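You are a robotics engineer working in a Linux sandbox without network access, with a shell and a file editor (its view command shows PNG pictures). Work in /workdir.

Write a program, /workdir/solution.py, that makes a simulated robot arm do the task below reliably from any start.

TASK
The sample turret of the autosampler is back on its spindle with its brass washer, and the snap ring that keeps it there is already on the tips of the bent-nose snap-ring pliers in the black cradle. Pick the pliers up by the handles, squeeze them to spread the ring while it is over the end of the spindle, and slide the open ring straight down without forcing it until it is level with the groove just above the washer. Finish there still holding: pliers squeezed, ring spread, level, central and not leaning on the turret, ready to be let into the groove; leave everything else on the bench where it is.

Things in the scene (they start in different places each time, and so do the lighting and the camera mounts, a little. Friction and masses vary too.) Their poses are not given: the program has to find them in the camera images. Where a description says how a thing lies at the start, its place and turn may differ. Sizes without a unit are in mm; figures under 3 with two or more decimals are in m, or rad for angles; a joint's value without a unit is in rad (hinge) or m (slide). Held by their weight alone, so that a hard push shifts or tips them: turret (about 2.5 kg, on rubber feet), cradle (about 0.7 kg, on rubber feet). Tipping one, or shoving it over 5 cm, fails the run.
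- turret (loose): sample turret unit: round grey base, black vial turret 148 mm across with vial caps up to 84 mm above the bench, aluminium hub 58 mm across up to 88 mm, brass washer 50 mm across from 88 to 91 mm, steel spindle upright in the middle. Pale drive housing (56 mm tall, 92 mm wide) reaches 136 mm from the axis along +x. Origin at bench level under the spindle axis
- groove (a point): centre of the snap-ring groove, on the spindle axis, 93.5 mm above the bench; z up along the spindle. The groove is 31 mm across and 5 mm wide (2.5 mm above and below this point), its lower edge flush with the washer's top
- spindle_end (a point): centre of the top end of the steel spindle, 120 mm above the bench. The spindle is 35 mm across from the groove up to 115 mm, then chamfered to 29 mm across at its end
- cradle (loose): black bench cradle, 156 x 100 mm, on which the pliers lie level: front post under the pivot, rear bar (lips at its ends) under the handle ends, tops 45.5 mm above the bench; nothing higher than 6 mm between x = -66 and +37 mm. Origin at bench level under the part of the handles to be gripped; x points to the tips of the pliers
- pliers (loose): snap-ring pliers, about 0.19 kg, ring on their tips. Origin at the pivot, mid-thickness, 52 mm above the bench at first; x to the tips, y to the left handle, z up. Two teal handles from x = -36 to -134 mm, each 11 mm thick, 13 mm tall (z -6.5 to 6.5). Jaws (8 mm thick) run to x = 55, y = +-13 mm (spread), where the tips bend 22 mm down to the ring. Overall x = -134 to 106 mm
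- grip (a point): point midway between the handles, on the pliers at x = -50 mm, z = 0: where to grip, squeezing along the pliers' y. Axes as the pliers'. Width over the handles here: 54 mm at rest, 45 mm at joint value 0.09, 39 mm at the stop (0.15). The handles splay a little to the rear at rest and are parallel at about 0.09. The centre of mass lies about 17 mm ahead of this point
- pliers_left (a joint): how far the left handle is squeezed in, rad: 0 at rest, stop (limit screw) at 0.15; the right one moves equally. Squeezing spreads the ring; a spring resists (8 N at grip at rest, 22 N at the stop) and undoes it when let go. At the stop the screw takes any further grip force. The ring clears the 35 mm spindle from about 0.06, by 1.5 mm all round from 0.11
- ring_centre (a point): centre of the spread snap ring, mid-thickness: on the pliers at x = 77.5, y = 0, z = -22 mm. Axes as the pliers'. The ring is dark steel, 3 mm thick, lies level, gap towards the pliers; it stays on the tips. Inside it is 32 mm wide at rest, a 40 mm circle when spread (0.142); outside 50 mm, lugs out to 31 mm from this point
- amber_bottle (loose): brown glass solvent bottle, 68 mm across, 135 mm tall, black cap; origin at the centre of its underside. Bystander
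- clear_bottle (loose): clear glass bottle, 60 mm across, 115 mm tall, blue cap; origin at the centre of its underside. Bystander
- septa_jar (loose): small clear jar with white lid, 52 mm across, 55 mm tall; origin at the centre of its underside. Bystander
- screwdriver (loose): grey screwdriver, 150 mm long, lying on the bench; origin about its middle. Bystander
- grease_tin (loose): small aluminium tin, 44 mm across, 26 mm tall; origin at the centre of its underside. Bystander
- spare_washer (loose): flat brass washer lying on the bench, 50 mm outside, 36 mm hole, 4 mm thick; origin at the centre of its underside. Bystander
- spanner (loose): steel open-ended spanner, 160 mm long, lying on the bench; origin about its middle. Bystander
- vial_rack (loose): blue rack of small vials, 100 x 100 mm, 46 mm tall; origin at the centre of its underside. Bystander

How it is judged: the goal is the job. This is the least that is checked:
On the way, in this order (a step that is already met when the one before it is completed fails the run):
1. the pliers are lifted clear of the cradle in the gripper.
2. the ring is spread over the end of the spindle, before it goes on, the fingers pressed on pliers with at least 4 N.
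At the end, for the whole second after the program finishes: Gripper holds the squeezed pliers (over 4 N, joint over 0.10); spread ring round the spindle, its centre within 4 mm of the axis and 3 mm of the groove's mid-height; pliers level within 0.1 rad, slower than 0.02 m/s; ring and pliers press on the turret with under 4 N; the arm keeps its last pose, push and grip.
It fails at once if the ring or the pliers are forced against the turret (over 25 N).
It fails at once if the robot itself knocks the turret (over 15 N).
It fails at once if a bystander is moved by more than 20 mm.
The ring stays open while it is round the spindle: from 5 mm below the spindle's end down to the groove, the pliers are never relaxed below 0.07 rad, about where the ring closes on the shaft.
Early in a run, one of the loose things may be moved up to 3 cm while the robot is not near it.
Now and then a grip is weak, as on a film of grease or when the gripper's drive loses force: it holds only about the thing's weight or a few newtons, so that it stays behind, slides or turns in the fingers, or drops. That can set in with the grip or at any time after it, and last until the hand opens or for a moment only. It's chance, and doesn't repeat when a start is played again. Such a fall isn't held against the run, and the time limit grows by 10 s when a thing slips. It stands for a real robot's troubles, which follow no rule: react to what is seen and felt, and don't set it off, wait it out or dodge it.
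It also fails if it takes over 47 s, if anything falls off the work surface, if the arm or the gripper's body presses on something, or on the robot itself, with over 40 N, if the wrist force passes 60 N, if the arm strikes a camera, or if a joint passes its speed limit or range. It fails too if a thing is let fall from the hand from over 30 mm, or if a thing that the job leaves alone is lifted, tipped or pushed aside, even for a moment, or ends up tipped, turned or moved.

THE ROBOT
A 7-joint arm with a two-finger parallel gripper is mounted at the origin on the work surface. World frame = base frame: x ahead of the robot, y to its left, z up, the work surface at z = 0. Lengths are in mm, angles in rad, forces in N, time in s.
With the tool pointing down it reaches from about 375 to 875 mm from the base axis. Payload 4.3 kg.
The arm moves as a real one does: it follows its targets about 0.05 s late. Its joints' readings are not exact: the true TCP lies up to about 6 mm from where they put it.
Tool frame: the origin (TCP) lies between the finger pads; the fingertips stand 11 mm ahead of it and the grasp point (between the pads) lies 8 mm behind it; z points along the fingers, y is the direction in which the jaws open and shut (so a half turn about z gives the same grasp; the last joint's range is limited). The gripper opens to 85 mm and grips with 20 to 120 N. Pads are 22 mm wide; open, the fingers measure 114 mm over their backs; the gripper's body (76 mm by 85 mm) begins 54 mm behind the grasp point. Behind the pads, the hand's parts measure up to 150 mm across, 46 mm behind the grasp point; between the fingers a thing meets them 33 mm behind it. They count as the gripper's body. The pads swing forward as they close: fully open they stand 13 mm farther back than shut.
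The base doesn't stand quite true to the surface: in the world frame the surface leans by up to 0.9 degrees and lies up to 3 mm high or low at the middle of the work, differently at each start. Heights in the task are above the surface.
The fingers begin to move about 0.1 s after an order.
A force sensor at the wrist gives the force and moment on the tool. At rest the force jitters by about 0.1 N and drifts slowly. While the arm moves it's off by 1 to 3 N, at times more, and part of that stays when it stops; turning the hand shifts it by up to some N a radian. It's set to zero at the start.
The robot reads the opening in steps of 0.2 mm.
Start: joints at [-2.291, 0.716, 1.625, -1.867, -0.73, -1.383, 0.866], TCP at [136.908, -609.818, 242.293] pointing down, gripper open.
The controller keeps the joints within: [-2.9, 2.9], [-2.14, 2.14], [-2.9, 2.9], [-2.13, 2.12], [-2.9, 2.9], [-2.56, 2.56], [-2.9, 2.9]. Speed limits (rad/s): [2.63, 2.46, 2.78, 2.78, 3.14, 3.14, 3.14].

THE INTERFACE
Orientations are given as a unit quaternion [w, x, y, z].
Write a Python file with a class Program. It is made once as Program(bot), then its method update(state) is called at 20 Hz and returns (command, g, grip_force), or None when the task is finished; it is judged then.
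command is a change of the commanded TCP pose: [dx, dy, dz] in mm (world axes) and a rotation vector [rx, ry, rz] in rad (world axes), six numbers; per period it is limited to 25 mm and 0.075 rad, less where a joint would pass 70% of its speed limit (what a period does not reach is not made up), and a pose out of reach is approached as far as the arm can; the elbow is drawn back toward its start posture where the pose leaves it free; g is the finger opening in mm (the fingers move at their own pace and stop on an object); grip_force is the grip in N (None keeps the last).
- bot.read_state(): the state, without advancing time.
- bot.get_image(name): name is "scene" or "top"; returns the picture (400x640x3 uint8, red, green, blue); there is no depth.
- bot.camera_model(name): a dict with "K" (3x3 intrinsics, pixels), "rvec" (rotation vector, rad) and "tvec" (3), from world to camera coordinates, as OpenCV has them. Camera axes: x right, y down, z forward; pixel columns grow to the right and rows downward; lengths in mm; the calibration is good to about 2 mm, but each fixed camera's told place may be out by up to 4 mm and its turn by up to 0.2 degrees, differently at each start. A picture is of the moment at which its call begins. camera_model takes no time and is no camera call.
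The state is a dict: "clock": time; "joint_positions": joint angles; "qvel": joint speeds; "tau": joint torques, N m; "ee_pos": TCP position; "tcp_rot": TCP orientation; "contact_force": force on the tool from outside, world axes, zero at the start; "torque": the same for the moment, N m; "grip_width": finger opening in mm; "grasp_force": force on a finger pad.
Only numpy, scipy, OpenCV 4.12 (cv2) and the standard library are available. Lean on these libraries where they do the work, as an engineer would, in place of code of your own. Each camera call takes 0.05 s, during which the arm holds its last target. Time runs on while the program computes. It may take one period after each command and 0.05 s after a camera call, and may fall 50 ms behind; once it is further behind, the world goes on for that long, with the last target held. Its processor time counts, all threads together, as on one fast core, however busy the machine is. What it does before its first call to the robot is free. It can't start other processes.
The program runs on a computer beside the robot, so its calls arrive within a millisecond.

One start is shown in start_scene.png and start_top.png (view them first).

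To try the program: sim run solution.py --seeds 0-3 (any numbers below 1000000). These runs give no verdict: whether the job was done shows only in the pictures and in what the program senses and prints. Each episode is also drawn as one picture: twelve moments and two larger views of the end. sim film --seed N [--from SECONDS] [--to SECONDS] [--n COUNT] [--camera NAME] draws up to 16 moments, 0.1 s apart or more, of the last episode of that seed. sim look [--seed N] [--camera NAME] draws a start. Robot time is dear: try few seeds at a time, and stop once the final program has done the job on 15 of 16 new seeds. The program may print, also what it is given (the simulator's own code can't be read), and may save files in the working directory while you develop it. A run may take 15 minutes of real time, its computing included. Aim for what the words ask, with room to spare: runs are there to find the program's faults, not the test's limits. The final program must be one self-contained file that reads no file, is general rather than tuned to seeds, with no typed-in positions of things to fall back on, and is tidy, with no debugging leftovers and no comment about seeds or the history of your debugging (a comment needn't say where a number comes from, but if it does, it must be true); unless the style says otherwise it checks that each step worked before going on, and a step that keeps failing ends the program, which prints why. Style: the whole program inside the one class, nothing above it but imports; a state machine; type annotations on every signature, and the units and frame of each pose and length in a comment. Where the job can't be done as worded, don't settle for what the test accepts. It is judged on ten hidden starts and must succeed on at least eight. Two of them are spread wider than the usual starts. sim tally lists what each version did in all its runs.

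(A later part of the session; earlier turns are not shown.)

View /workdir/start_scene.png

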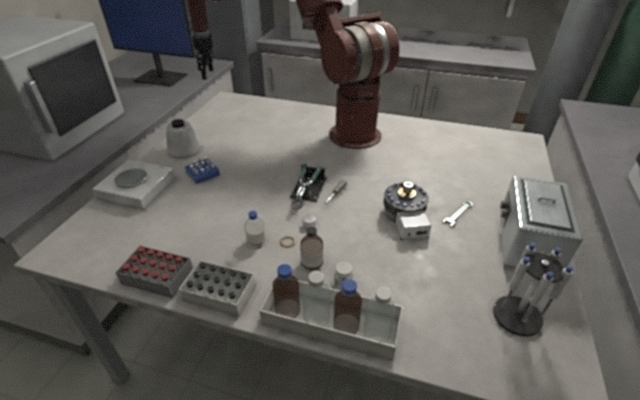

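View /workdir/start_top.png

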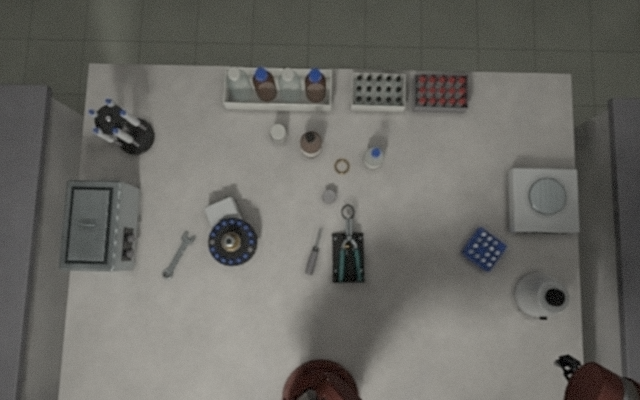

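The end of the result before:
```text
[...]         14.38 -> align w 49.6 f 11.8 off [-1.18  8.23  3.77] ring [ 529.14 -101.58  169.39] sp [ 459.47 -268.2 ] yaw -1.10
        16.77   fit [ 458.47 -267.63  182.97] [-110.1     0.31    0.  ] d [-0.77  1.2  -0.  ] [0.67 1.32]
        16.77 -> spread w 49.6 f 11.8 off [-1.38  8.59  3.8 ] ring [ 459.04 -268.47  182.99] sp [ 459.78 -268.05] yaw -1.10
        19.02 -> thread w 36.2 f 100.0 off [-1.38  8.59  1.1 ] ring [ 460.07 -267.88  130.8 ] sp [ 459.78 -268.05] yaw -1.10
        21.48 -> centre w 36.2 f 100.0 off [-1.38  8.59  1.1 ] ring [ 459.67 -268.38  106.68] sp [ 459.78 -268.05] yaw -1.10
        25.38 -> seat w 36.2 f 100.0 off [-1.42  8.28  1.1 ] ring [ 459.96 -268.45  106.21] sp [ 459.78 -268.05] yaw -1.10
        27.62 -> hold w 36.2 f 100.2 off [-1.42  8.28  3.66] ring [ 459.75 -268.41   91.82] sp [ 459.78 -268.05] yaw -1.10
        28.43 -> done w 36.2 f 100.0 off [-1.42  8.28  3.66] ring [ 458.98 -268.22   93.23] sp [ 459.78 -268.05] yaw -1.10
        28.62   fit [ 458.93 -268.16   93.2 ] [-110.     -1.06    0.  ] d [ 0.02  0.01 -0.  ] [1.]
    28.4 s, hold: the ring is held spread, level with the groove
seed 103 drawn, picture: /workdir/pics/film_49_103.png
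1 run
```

```bash
cd /workdir && cat dev/tr.py; python3 dev/tr.py 224661_18316 5.5 10.2 1
```

View /workdir/pics/film_48_100.png

```text
import sys,pickle,glob,numpy as np,os
np.set_printoptions(suppress=True,precision=2,linewidth=200,floatmode='fixed')
a=sys.argv[1]; f=sorted(glob.glob('dev/logs/*.pkl'),key=os.path.getmtime)[int(a)] if a[0]=='-' else 'dev/logs/%s.pkl'%a
for l in pickle.load(open(f,'rb'))['log'][::int(sys.argv[4]) if len(sys.argv)>4 else 1]:
    if float(sys.argv[2])<=l['clock']<=float(sys.argv[3]): print('%.2f'%l['clock'],l['phase'],l['ring'],'e',l['ee_pos']-l['target'][:3],'F',l['contact_force']-l['tare'],'M',l['torque']*100,'P',l['push'],'g %.1f w %.1f f %.1f'%(l['g'],l['grip_width'],l['grasp_force']))
5.54 grip [ 671.63 -128.81   51.67] e [ 0.14 -0.32  0.44] F [-0.16  0.49  0.02] M [ 1.02 -0.04  0.02] P [0.00 0.05] g 85.0 w 84.9 f 0.0
5.59 grip [ 671.59 -128.69   51.62] e [ 0.12 -0.22  0.41] F [-0.08  0.34 -0.04] M [ 0.67  0.56 -0.54] P [-0.03  0.03] g 85.0 w 84.9 f 0.0
5.64 grip [ 671.56 -128.62   51.59] e [ 0.10 -0.16  0.40] F [ 0.07 -0.14 -0.06] M [ 0.88  0.17 -0.23] P [0.00 0.01] g 85.0 w 84.9 f 0.0
5.69 grip [ 671.55 -128.60   51.58] e [ 0.08 -0.14  0.46] F [ 0.02 -0.39 -0.14] M [ 0.65  0.50 -0.39] P [-0.01 -0.01] g 85.0 w 84.9 f 0.0
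5.74 grip [ 671.50 -128.57   51.54] e [ 0.04 -0.12  0.62] F [-0.02 -0.19  0.11] M [0.73 0.64 0.16] P [-0.02 -0.00] g 85.0 w 84.9 f 0.0
5.79 grip [ 671.50 -128.56   51.48] e [ 0.04 -0.11  0.90] F [ 0.07 -0.15  0.23] M [ 0.04 -0.23  0.19] P [ 0.03 -0.04] g 85.0 w 84.9 f 0.0
5.84 grip [ 671.48 -128.54   51.33] e [ 0.02 -0.08  1.27] F [ 0.18 -0.11  0.19] M [-0.01  0.06  0.95] P [ 0.01 -0.04] g 85.0 w 84.9 f 0.0
5.89 grip [ 671.44 -128.45   51.06] e [-0.03  0.02  1.70] F [0.21 0.22 0.16] M [0.62 0.51 0.21] P [-0.01 -0.01] g 85.0 w 84.9 f 0.0
5.94 grip [ 671.30 -128.38   50.58] e [-0.18  0.12  2.17] F [ 0.34 -0.20  0.43] M [ 0.40 -0.13 -0.14] P [ 0.02 -0.02] g 85.0 w 84.9 f 0.0
5.99 grip [ 671.07 -128.31   49.91] e [-0.43  0.22  2.67] F [0.33 0.42 0.65] M [0.51 0.51 0.26] P [-0.01 -0.01] g 85.0 w 84.9 f 0.0
6.04 grip [ 670.79 -128.26   49.09] e [-0.72  0.31  3.23] F [0.07 0.07 1.14] M [1.24 0.08 0.13] P [0.01 0.02] g 85.0 w 84.9 f 0.0
6.09 grip [ 670.73 -128.44   48.21] e [-0.77  0.13  3.89] F [0.03 0.24 0.58] M [ 1.05  0.97 -0.12] P [-0.04  0.01] g 85.0 w 84.9 f 0.0
6.14 grip [ 671.13 -128.93   47.33] e [-0.35 -0.42  4.64] F [-0.05 -0.37  1.34] M [ 0.82  0.55 -0.10] P [-0.01  0.00] g 85.0 w 84.9 f 0.0
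6.19 grip [ 671.62 -129.43   46.15] e [ 0.19 -1.01  5.22] F [0.06 0.13 0.83] M [-0.16 -0.29  0.07] P [ 0.03 -0.05] g 85.0 w 84.9 f 0.0
6.24 grip [ 672.05 -129.74   44.59] e [ 0.59 -1.27  5.50] F [0.45 0.49 1.24] M [-0.03  0.26 -0.06] P [ 0.00 -0.04] g 85.0 w 84.9 f 0.0
6.29 grip [ 672.20 -129.67   42.61] e [ 0.72 -1.18  5.44] F [-0.13  0.03  1.25] M [-0.25  0.32 -0.91] P [-0.00 -0.05] g 85.0 w 84.9 f 0.0
6.34 grip [ 672.23 -129.50   40.40] e [ 0.72 -0.96  5.19] F [0.43 0.00 0.64] M [0.83 0.04 0.14] P [0.01 0.00] g 85.0 w 84.9 f 0.0
6.39 grip [ 672.23 -129.30   38.07] e [ 0.70 -0.73  4.84] F [0.27 0.37 0.39] M [0.61 0.21 0.39] P [ 0.00 -0.01] g 85.0 w 84.9 f 0.0
6.44 grip [ 672.28 -129.19   35.80] e [ 0.73 -0.60  4.49] F [0.15 0.32 0.16] M [ 1.36  0.77 -0.19] P [-0.03  0.03] g 85.0 w 84.9 f 0.0
6.49 grip [ 672.35 -129.14   33.61] e [ 0.79 -0.52  4.17] F [0.21 0.30 0.55] M [0.82 0.06 0.58] P [0.01 0.00] g 85.0 w 84.9 f 0.0
6.54 grip [ 672.45 -129.14   31.56] e [ 0.88 -0.51  3.88] F [ 0.04 -0.67  0.21] M [-0.05  0.08  0.26] P [ 0.01 -0.04] g 85.0 w 84.9 f 0.0
6.59 grip [ 672.57 -129.18   29.68] e [ 0.99 -0.53  3.64] F [ 0.38 -1.05  0.29] M [ 0.32  0.22 -0.02] P [ 0.00 -0.02] g 85.0 w 84.9 f 0.0
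6.64 grip [ 672.68 -129.23   27.96] e [ 1.09 -0.57  3.41] F [ 0.54 -0.16  0.67] M [0.36 0.88 0.03] P [-0.03 -0.02] g 85.0 w 84.9 f 0.0
6.69 grip [ 672.77 -129.31   26.39] e [ 1.17 -0.63  3.15] F [0.66 0.46 0.38] M [ 0.78 -0.23  0.67] P [0.03 0.00] g 85.0 w 84.9 f 0.0
6.74 grip [ 672.88 -129.34   25.01] e [ 1.28 -0.66  2.88] F [ 0.33 -0.24 -0.06] M [ 0.64  0.57 -0.12] P [-0.02 -0.01] g 85.0 w 84.9 f 0.0
6.79 grip [ 672.95 -129.42   23.77] e [ 1.34 -0.72  2.56] F [-0.12 -0.14 -0.14] M [ 0.06  0.00 -0.05] P [ 0.01 -0.04] g 85.0 w 84.9 f 0.0
6.84 grip [ 673.01 -129.49   22.72] e [ 1.38 -0.78  2.21] F [0.23 0.19 0.09] M [ 0.29  0.70 -0.42] P [-0.02 -0.02] g 85.0 w 84.9 f 0.0
6.89 grip [ 673.03 -129.50   21.85] e [ 1.40 -0.79  1.86] F [-0.52  0.18  0.53] M [ 0.36 -0.42 -0.04] P [ 0.03 -0.02] g 85.0 w 84.9 f 0.0
6.94 grip [ 672.87 -129.39   21.10] e [ 1.27 -0.70  1.47] F [0.06 0.12 0.31] M [ 0.18  0.14 -0.12] P [ 0.01 -0.03] g 85.0 w 84.9 f 0.0
6.99 grip [ 672.53 -129.15   20.47] e [ 0.96 -0.53  1.06] F [ 0.73 -0.02  0.61] M [ 0.38  0.52 -0.39] P [-0.01 -0.02] g 85.0 w 84.9 f 0.0
7.04 grip [ 672.17 -128.97   20.01] e [ 0.64 -0.40  0.72] F [ 0.27 -0.04 -0.14] M [ 0.21 -0.07  0.45] P [ 0.02 -0.03] g 85.0 w 84.9 f 0.0
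7.09 grip [ 671.90 -128.78   19.77] e [ 0.40 -0.27  0.51] F [ 0.44 -0.07 -0.18] M [ 1.15 -0.46  0.41] P [0.04 0.02] g 85.0 w 84.9 f 0.0
7.14 grip [ 671.77 -128.70   19.69] e [ 0.29 -0.21  0.45] F [ 0.27 -0.09  0.11] M [ 0.33 -0.20  0.07] P [ 0.02 -0.02] g 85.0 w 84.9 f 0.0
7.19 grip [ 671.71 -128.67   19.66] e [ 0.23 -0.18  0.43] F [0.44 0.00 0.02] M [0.55 0.16 0.63] P [ 0.01 -0.01] g 85.0 w 84.9 f 0.0
7.24 grip [ 671.72 -128.67   19.67] e [ 0.24 -0.18  0.43] F [ 0.32 -0.17  0.11] M [0.63 0.23 0.78] P [ 0.00 -0.01] g 85.0 w 84.9 f 0.0
7.29 grip [ 671.72 -128.65   19.67] e [ 0.24 -0.17  0.44] F [ 0.48 -0.11  0.08] M [ 0.33 -0.44  0.72] P [ 0.04 -0.02] g 85.0 w 84.9 f 0.0
7.34 grip [ 671.73 -128.67   19.67] e [ 0.24 -0.18 -0.12] F [0.44 0.13 0.08] M [ 0.23 -0.32  0.50] P [ 0.03 -0.03] g 83.5 w 84.9 f 0.0
7.39 grip [ 671.72 -128.65   19.67] e [ 0.24 -0.16 -0.68] F [0.40 0.17 0.26] M [ 0.09  0.39 -0.20] P [-0.01 -0.03] g 82.0 w 84.9 f 0.0
7.44 grip [ 671.72 -128.66   19.67] e [ 0.24 -0.18 -1.21] F [ 0.42 -0.28  0.12] M [ 0.55 -0.41 -0.13] P [ 0.03 -0.01] g 80.5 w 84.9 f 0.0
7.49 grip [ 671.71 -128.64   19.66] e [ 0.23 -0.16 -1.75] F [ 0.18 -0.08  0.21] M [ 0.35 -0.24  0.12] P [ 0.03 -0.02] g 79.0 w 83.5 f 0.0
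7.54 grip [ 671.73 -128.66   19.67] e [ 0.24 -0.18 -2.24] F [ 0.42 -0.09  0.01] M [0.53 0.07 0.71] P [ 0.01 -0.01] g 77.5 w 82.1 f 0.0
7.59 grip [ 671.69 -128.71   19.73] e [ 0.21 -0.21 -2.66] F [ 0.55 -0.22  0.21] M [ 0.31 -0.23  0.49] P [ 0.03 -0.02] g 76.0 w 80.5 f 0.0
7.64 grip [ 671.53 -128.54   19.98] e [-0.07  0.16 -2.87] F [ 0.15 -0.62 -0.01] M [-0.60  0.24  0.20] P [ 0.00 -0.07] g 74.5 w 79.1 f 0.0
7.69 grip [ 671.41 -127.95   20.59] e [-0.17  0.71 -2.72] F [ 0.06 -0.42 -0.27] M [-0.36  0.35  0.59] P [-0.00 -0.06] g 73.0 w 77.5 f 0.0
7.74 grip [ 671.54 -127.21   21.55] e [-0.07  1.49 -2.29] F [ 0.47 -0.47 -0.01] M [0.44 0.55 0.13] P [-0.01 -0.02] g 71.5 w 76.1 f 0.0
7.79 grip [ 671.97 -126.57   22.70] e [ 0.41  2.02 -1.54] F [ 0.38 -0.17  0.15] M [-0.03 -0.14  0.56] P [ 0.02 -0.04] g 70.5 w 74.5 f 0.0
7.84 grip [ 672.39 -126.01   23.76] e [ 0.91  2.42 -0.88] F [ 0.11 -0.35  0.11] M [-0.08  0.46  0.08] P [-0.01 -0.04] g 69.5 w 73.1 f 0.0
7.89 grip [ 672.72 -125.73   24.57] e [ 1.27  2.64 -0.43] F [-0.35  0.02  0.08] M [6.94 9.56 0.75] P [-0.47  0.31] g 68.5 w 71.5 f 0.3
7.94 grip [ 672.74 -125.81   25.03] e [ 1.28  2.55 -0.25] F [0.38 0.19 0.29] M [ 4.95 -0.83  0.20] P [0.06 0.21] g 67.5 w 70.5 f 0.1
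7.99 grip [ 672.38 -126.36   25.19] e [ 0.99  1.93 -0.23] F [0.34 0.77 0.27] M [ 8.04 -2.49 -1.44] P [0.14 0.37] g 66.5 w 69.6 f 0.2
8.04 grip [ 671.98 -126.92   25.24] e [ 0.66  1.26 -0.33] F [0.15 0.83 0.17] M [10.76 -3.33 -2.26] P [0.18 0.50] g 65.5 w 68.4 f 0.3
8.09 grip [ 671.70 -127.28   25.38] e [ 0.34  0.98 -0.39] F [ 0.01 -0.11 -0.21] M [ 6.09 -1.51 -1.12] P [0.09 0.27] g 64.5 w 67.5 f 0.2
8.14 grip [ 671.49 -127.50   25.68] e [ 0.20  0.64 -0.28] F [ 0.26  0.82 -0.50] M [15.29 -3.93 -2.68] P [0.21 0.73] g 63.5 w 66.6 f 0.4
8.19 grip [ 671.36 -127.69   26.04] e [ 0.44 -0.18 -0.12] F [ 1.08  3.86 -0.60] M [ 67.27 -16.41 -11.29] P [0.84 3.36] g 62.5 w 65.7 f 1.6
8.24 grip [ 671.20 -127.91   26.47] e [ 0.66 -1.08  0.14] F [ 1.33  3.78 -0.15] M [ 64.89 -16.61 -10.62] P [0.85 3.24] g 61.5 w 64.5 f 1.5
8.29 grip [ 671.16 -128.25   27.23] e [ 0.89 -1.91  0.64] F [ 0.29  2.70 -0.43] M [52.56  1.97 -6.92] P [-0.09  2.62] g 60.5 w 63.6 f 1.4
8.34 grip [ 671.52 -128.32   28.08] e [ 1.29 -2.12  0.97] F [-0.39  1.34 -0.32] M [31.85 10.42 -2.20] P [-0.51  1.57] g 59.5 w 62.6 f 1.0
8.39 grip [ 671.64 -128.67   28.58] e [ 1.56 -2.76  1.08] F [ 1.30  3.22 -0.56] M [ 61.62 -14.03  -9.48] P [0.72 3.07] g 58.5 w 61.5 f 1.4
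8.44 grip [ 671.11 -129.48   28.64] e [ 1.13 -3.73  1.19] F [ 1.84  2.53 -1.11] M [ 50.62 -19.09  -8.28] P [0.98 2.52] g 58.0 w 60.6 f 1.1
8.49 grip [ 670.15 -129.87   28.48] e [ 0.22 -4.13  1.24] F [ 0.71  0.49 -0.49] M [11.84 -2.44 -2.09] P [0.14 0.56] g 57.5 w 59.6 f 0.3
8.54 grip [ 669.45 -129.60   28.40] e [-0.42 -3.93  1.28] F [ 0.58  0.65 -0.20] M [ 7.70  0.45 -0.76] P [-0.01  0.35] g 57.0 w 58.5 f 0.2
8.59 grip [ 669.02 -129.07   28.40] e [-0.75 -3.54  1.34] F [-0.46  0.03 -0.19] M [-1.21  2.52  0.17] P [-0.11 -0.10] g 56.5 w 58.0 f 0.0
8.64 grip [ 668.94 -128.49   28.36] e [-0.76 -3.08  1.23] F [ 0.08  0.15 -0.23] M [1.51 1.21 0.11] P [-0.05  0.04] g 56.0 w 57.5 f 0.0
8.69 grip [ 668.90 -128.35   28.28] e [-0.79 -2.97  1.04] F [ 0.40 -0.07 -0.02] M [-1.23  0.65  0.21] P [-0.02 -0.10] g 55.5 w 57.1 f 0.0
8.74 grip [ 669.00 -128.00   28.26] e [-0.99 -2.10  0.86] F [-0.06 -2.46  1.16] M [-38.33   3.81  -1.23] P [-0.18 -1.97] g 55.0 w 56.6 f 0.8
8.79 grip [ 669.14 -127.40   28.27] e [-1.19 -0.90  0.52] F [-1.75 -6.00  6.27] M [-107.90   40.47   -4.22] P [-2.03 -5.49] g 55.0 w 56.1 f 3.9
8.84 grip [ 669.20 -126.71   28.25] e [-1.05 -0.36  0.02] F [ -4.28 -12.32  14.22] M [-219.64   82.02   -7.05] P [ -4.13 -11.13] g 55.0 w 55.7 f 8.5
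8.89 grip [ 669.22 -126.13   28.24] e [-0.95  0.07 -0.45] F [ -7.02 -15.35  26.17] M [-286.30  134.40  -14.65] P [ -6.77 -14.50] g 55.0 w 55.4 f 14.8
8.94 grip [ 669.32 -125.77   28.36] e [-0.85  0.41 -0.77] F [ -6.27 -12.51  21.91] M [-245.47  118.38  -14.44] P [ -5.97 -12.44] g 55.0 w 55.4 f 14.8
8.99 grip [ 669.32 -125.26   28.52] e [-0.85  0.90 -1.06] F [ -2.18 -11.85  16.27] M [-235.38   47.78  -11.67] P [ -2.40 -11.93] g 55.0 w 55.2 f 11.6
9.04 grip [ 669.27 -124.69   28.67] e [-0.90  1.46 -1.35] F [ 0.21 -9.62 11.77] M [-184.99   -5.08   -6.32] P [ 0.27 -9.38] g 55.0 w 55.2 f 11.4
9.09 grip [ 669.18 -124.05   28.81] e [-0.98  2.09 -1.55] F [-0.23 -6.00  6.98] M [-119.39   -2.21   -3.49] P [ 0.13 -6.07] g 55.0 w 55.2 f 9.3
9.14 grip [ 669.09 -123.41   28.96] e [-1.09  2.76 -1.65] F [-0.16 -3.74  3.29] M [-71.90  -6.30  -3.91] P [ 0.33 -3.67] g 54.5 w 55.2 f 8.3
9.19 grip [ 669.00 -122.85   29.08] e [-1.19  3.32 -1.68] F [ 0.23 -2.13  1.26] M [-41.73  -5.57  -2.96] P [ 0.30 -2.15] g 54.0 w 55.2 f 7.7
9.24 grip [ 668.94 -122.44   29.18] e [-1.24  3.72 -1.69] F [ 0.21 -0.67 -0.17] M [-16.45  -2.09  -2.69] P [ 0.12 -0.87] g 53.5 w 55.2 f 7.2
9.29 grip [ 668.90 -122.17   29.27] e [-1.28  3.97 -1.70] F [ 0.80 -0.83 -0.30] M [-18.32  -8.50  -2.39] P [ 0.44 -0.96] g 53.0 w 54.8 f 7.6
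9.34 grip [ 668.76 -122.26   29.32] e [-1.40  3.88 -1.66] F [ 1.16 -0.23 -0.86] M [ -0.75 -12.29  -1.09] P [ 0.63 -0.08] g 52.5 w 54.1 f 7.5
9.39 grip [ 668.81 -122.60   29.45] e [-1.35  3.56 -1.58] F [ 0.02  0.82 -0.98] M [9.21 3.55 3.22] P [-0.17  0.43] g 52.0 w 53.6 f 7.9
9.44 grip [ 669.13 -123.19   29.72] e [-1.11  3.10 -1.41] F [ 0.02  0.18 -0.56] M [7.11 4.73 2.45] P [-0.23  0.32] g 51.5 w 53.1 f 8.2
9.49 grip [ 669.56 -123.89   30.04] e [-0.77  2.54 -1.22] F [ 0.13  0.72 -1.27] M [5.53 3.42 1.19] P [-0.16  0.24] g 51.0 w 52.7 f 8.5
9.54 grip [ 669.97 -124.69   30.42] e [-0.45  1.90 -0.97] F [ 0.21  0.18 -1.60] M [4.45 1.97 1.30] P [-0.09  0.19] g 50.5 w 52.2 f 8.8
9.59 grip [ 670.24 -125.43   30.79] e [-0.25  1.28 -0.70] F [ 0.60  0.31 -1.99] M [1.76 2.52 0.51] P [-0.11  0.05] g 50.0 w 51.7 f 9.1
9.64 grip [ 670.40 -126.03   31.13] e [-0.13  0.76 -0.44] F [ 0.15  0.19 -1.68] M [-1.59  2.63 -0.26] P [-0.12 -0.12] g 49.5 w 51.3 f 9.4
9.69 grip [ 670.45 -126.47   31.41] e [-0.12  0.37 -0.15] F [-0.03 -0.23 -1.59] M [-1.20  3.53 -0.05] P [-0.16 -0.10] g 49.5 w 50.6 f 9.7
9.74 grip [ 670.47 -126.73   31.64] e [-0.11  0.14  0.10] F [-0.20  0.15 -1.84] M [-1.01  3.24  0.02] P [-0.15 -0.09] g 49.5 w 50.1 f 10.1
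9.79 grip [ 670.48 -126.86   31.78] e [-0.11  0.02  0.24] F [ 0.08  0.15 -1.77] M [-1.13  3.64  0.24] P [-0.17 -0.10] g 49.5 w 49.6 f 10.4
9.84 lift [ 670.54 -126.92   31.88] e [-0.05 -0.04  0.23] F [-0.16  0.10 -1.57] M [-0.96  3.85 -0.49] P [-0.18 -0.09] g 49.5 w 49.6 f 10.4
9.89 lift [ 670.55 -126.96   31.89] e [-0.03 -0.07 -0.39] F [ 0.02 -0.14 -1.49] M [-0.89  3.48 -0.01] P [-0.16 -0.08] g 49.5 w 49.6 f 10.4
9.94 lift [ 670.60 -127.01   31.95] e [ 0.01 -0.10 -1.95] F [-0.04  0.05 -1.70] M [-1.93  3.44 -0.39] P [-0.16 -0.14] g 49.5 w 49.6 f 10.4
9.99 lift [ 670.47 -126.91   32.27] e [-0.09 -0.06 -4.44] F [ 0.16  0.04 -1.56] M [-1.82  3.43  0.48] P [-0.16 -0.13] g 49.5 w 49.6 f 10.4
10.04 lift [ 670.14 -126.73   33.26] e [-0.40  0.11 -7.62] F [-0.24 -0.24 -2.06] M [-1.16  3.73  0.30] P [-0.17 -0.10] g 49.5 w 49.6 f 10.4
10.09 lift [ 669.71 -126.50   35.46] e [ -0.82   0.32 -10.98] F [-0.43  0.23 -2.33] M [-1.58  4.35  0.10] P [-0.21 -0.12] g 49.5 w 49.6 f 10.4
10.14 lift [ 669.40 -126.21   39.30] e [ -1.12   0.59 -14.10] F [-1.04 -0.31 -3.55] M [-1.44  3.46  0.25] P [-0.16 -0.11] g 49.5 w 49.6 f 10.4
10.19 lift [ 669.30 -125.95   44.99] e [ -1.20   0.83 -16.61] F [-1.22  0.89 -3.15] M [-0.91  4.00 -0.18] P [-0.19 -0.08] g 49.5 w 49.6 f 10.4
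```

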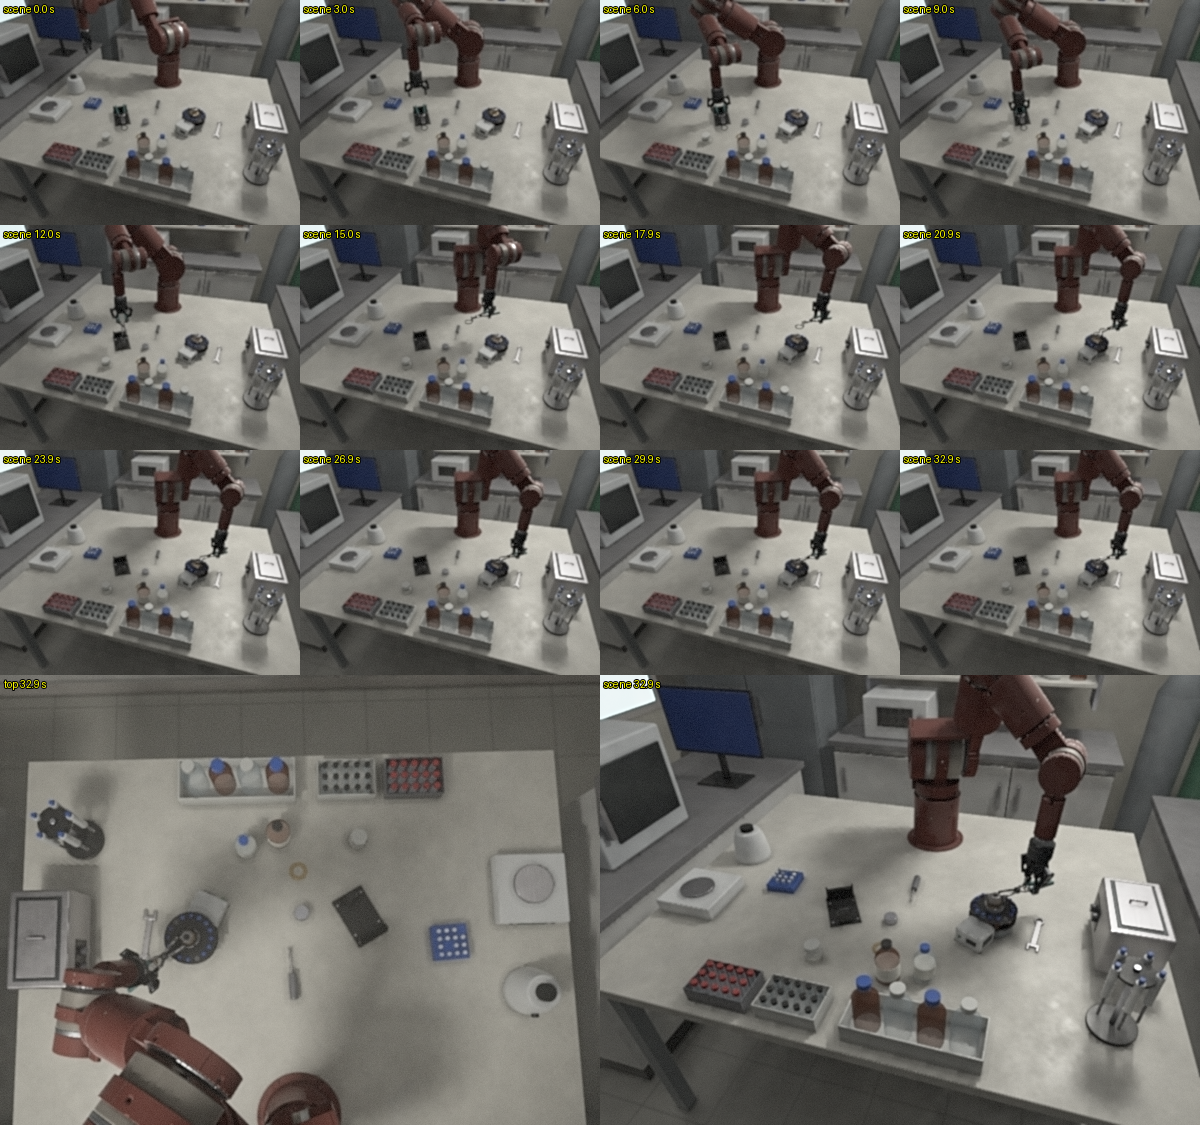

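```bash
cd /workdir && grep -nE "^seed [0-9]+: |turned|dropped|put_back:" dev/all.txt | tail -40; ls dev; cat dev/wrap.py | head -70
```

```text
1:seed 1: ran (15.49 s, 0.39 s of it while the program computed)
8:seed 1: ran (30.18 s, 0.43 s of it while the program computed)
15:seed 0: ran (24.58 s, 0.43 s of it while the program computed)
20:seed 1: ran (27.52 s, 0.47 s of it while the program computed)
25:seed 2: ran (24.67 s, 0.42 s of it while the program computed)
30:seed 3: ran (26.54 s, 0.44 s of it while the program computed)
40:seed 4: ran (2.78 s, 0.47 s of it while the program computed)
49:seed 5: ran (28.75 s, 0.45 s of it while the program computed)
54:seed 6: ran (2.58 s, 0.28 s of it while the program computed)
63:seed 7: ran (25.7 s, 0.35 s of it while the program computed)
68:seed 8: ran (2.8 s, 0.5 s of it while the program computed)
77:seed 9: ran (26.15 s, 0.45 s of it while the program computed)
89:seed 4: stopped at 47.00 s: out of time (47.0 s, 0.9 s of it while the program computed)
98:seed 6: ran (27.98 s, 0.43 s of it while the program computed)
105:seed 8: ran (29.95 s, 0.55 s of it while the program computed)
110:seed 9: ran (28.07 s, 0.52 s of it while the program computed)
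115:seed 10: ran (38.55 s, 0.5 s of it while the program computed)
128:seed 4: ran (28.52 s, 0.62 s of it while the program computed)
135:seed 10: ran (29.82 s, 0.57 s of it while the program computed)
140:seed 11: ran (28.49 s, 0.69 s of it while the program computed)
145:seed 12: ran (30.22 s, 0.67 s of it while the program computed)
150:seed 13: ran (3.1 s, 0.8 s of it while the program computed)
159:seed 14: ran (29.41 s, 0.66 s of it while the program computed)
164:seed 15: ran (29.07 s, 0.52 s of it while the program computed)
169:seed 16: ran (31.61 s, 0.56 s of it while the program computed)
184:seed 13: ran (44.35 s, 0.95 s of it while the program computed)
188:    14.0 s, slipped: the pliers have dropped
192:seed 3: ran (42.77 s, 0.97 s of it while the program computed)
196:    13.7 s, slipped: the pliers have dropped
200:seed 7: ran (28.72 s, 0.68 s of it while the program computed)
208:seed 0: ran (34.7 s, 0.6 s of it while the program computed)
216:seed 7: ran (33.64 s, 0.84 s of it while the program computed)
225:seed 7: ran (29.4 s, 0.75 s of it while the program computed)
233:seed 7: ran (46.08 s, 1.02 s of it while the program computed)
238:    14.6 s, inspect: the pliers have turned by 0.28 rad in the fingers
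242:seed 103: stopped at 47.00 s: out of time (47.0 s, 1.36 s of it while the program computed)
246:    14.9 s, inspect: the pliers have turned by 0.44 rad in the fingers
251:seed 100: ran (31.41 s, 0.61 s of it while the program computed)
259:seed 100: ran (32.86 s, 0.66 s of it while the program computed)
267:seed 103: ran (30.0 s, 0.6 s of it while the program computed)
a.png
all.txt
b.png
e_1799221445.pkl
ed.py
ex1.py
go.sh
inj.py
last.txt
logs
mk.sh
o1.txt
o2.txt
off.py
off2.py
off3.py
off4.py
p_1799221196083.pkl
p_1799221196539.pkl
p_1799221196566.pkl
pl.py
probe.py
run.py
run_ex.py
show.py
st.py
sum.py
tr.py
v.py
v2.py
v3.py
v4.py
vis.py
wrap.py

import pickle, time, os
Base = Program
class Program(Base):
    def __init__(s, bot):
        s.log=[]; s.shots=[]; s.notes=[]; s.id='%d_%d'%(time.time()%1e6,os.getpid())
        np.set_printoptions(suppress=True,precision=2,linewidth=200)
        super().__init__(bot); s.cam0={n:c.copy() for n,c in s.cameras.items()}
    def note(s,*a):
        s.notes.append('%.2f '%s.state['clock']+' '.join(str(x) for x in a))
    def _enter(s,p):
        s.note('->',p,'w %.1f f %.1f'%(s.state['grip_width'],s.state['grasp_force']),'off',s.ring_offset,'ring',s._ring(),'sp',s.spindle,'yaw %.2f'%s.fit_yaw); super()._enter(p)
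    def _features(s,c,pics):
        s.shots.append((s.phase,c,s.state,pics,s.cameras[c].copy())); return super()._features(c,pics)
    def _fit_pliers(s,*a):
        r=super()._fit_pliers(*a); s.note('  fit',r[0][:3],(r[0][3:]*100),'d',r[0][:3]-(s._ring() if s.phase in('inspect','align','done','check') else s.pliers[:3]),np.array(list(r[1].values()))); s.shots.append(('fit',r[0],a[3])); return r
    def update(s,st):
        r=super().update(st)
        if r is None and s.phase=='done':
            s.state=st; s._fit_held(s._look(),[0,0,0],[0.],s.HELD_CUES[2:])
        s.log.append(dict(st,phase=s.phase,g=s.opening,target=s.target.copy(),tare=s.tare.copy(),ring=s._ring(),push=s._side_push(),off=s.ring_offset.copy()))
        if r is None or len(s.log)%100==0 or st['clock']>46:
            if r is None or len(s.log)%20==0: pickle.dump(dict(log=s.log,shots=s.shots,notes=s.notes,cam0=s.cam0),open('dev/logs/%s.pkl'%s.id,'wb'))
        if len(s.log)==1: print('id',s.id)
        return r
```

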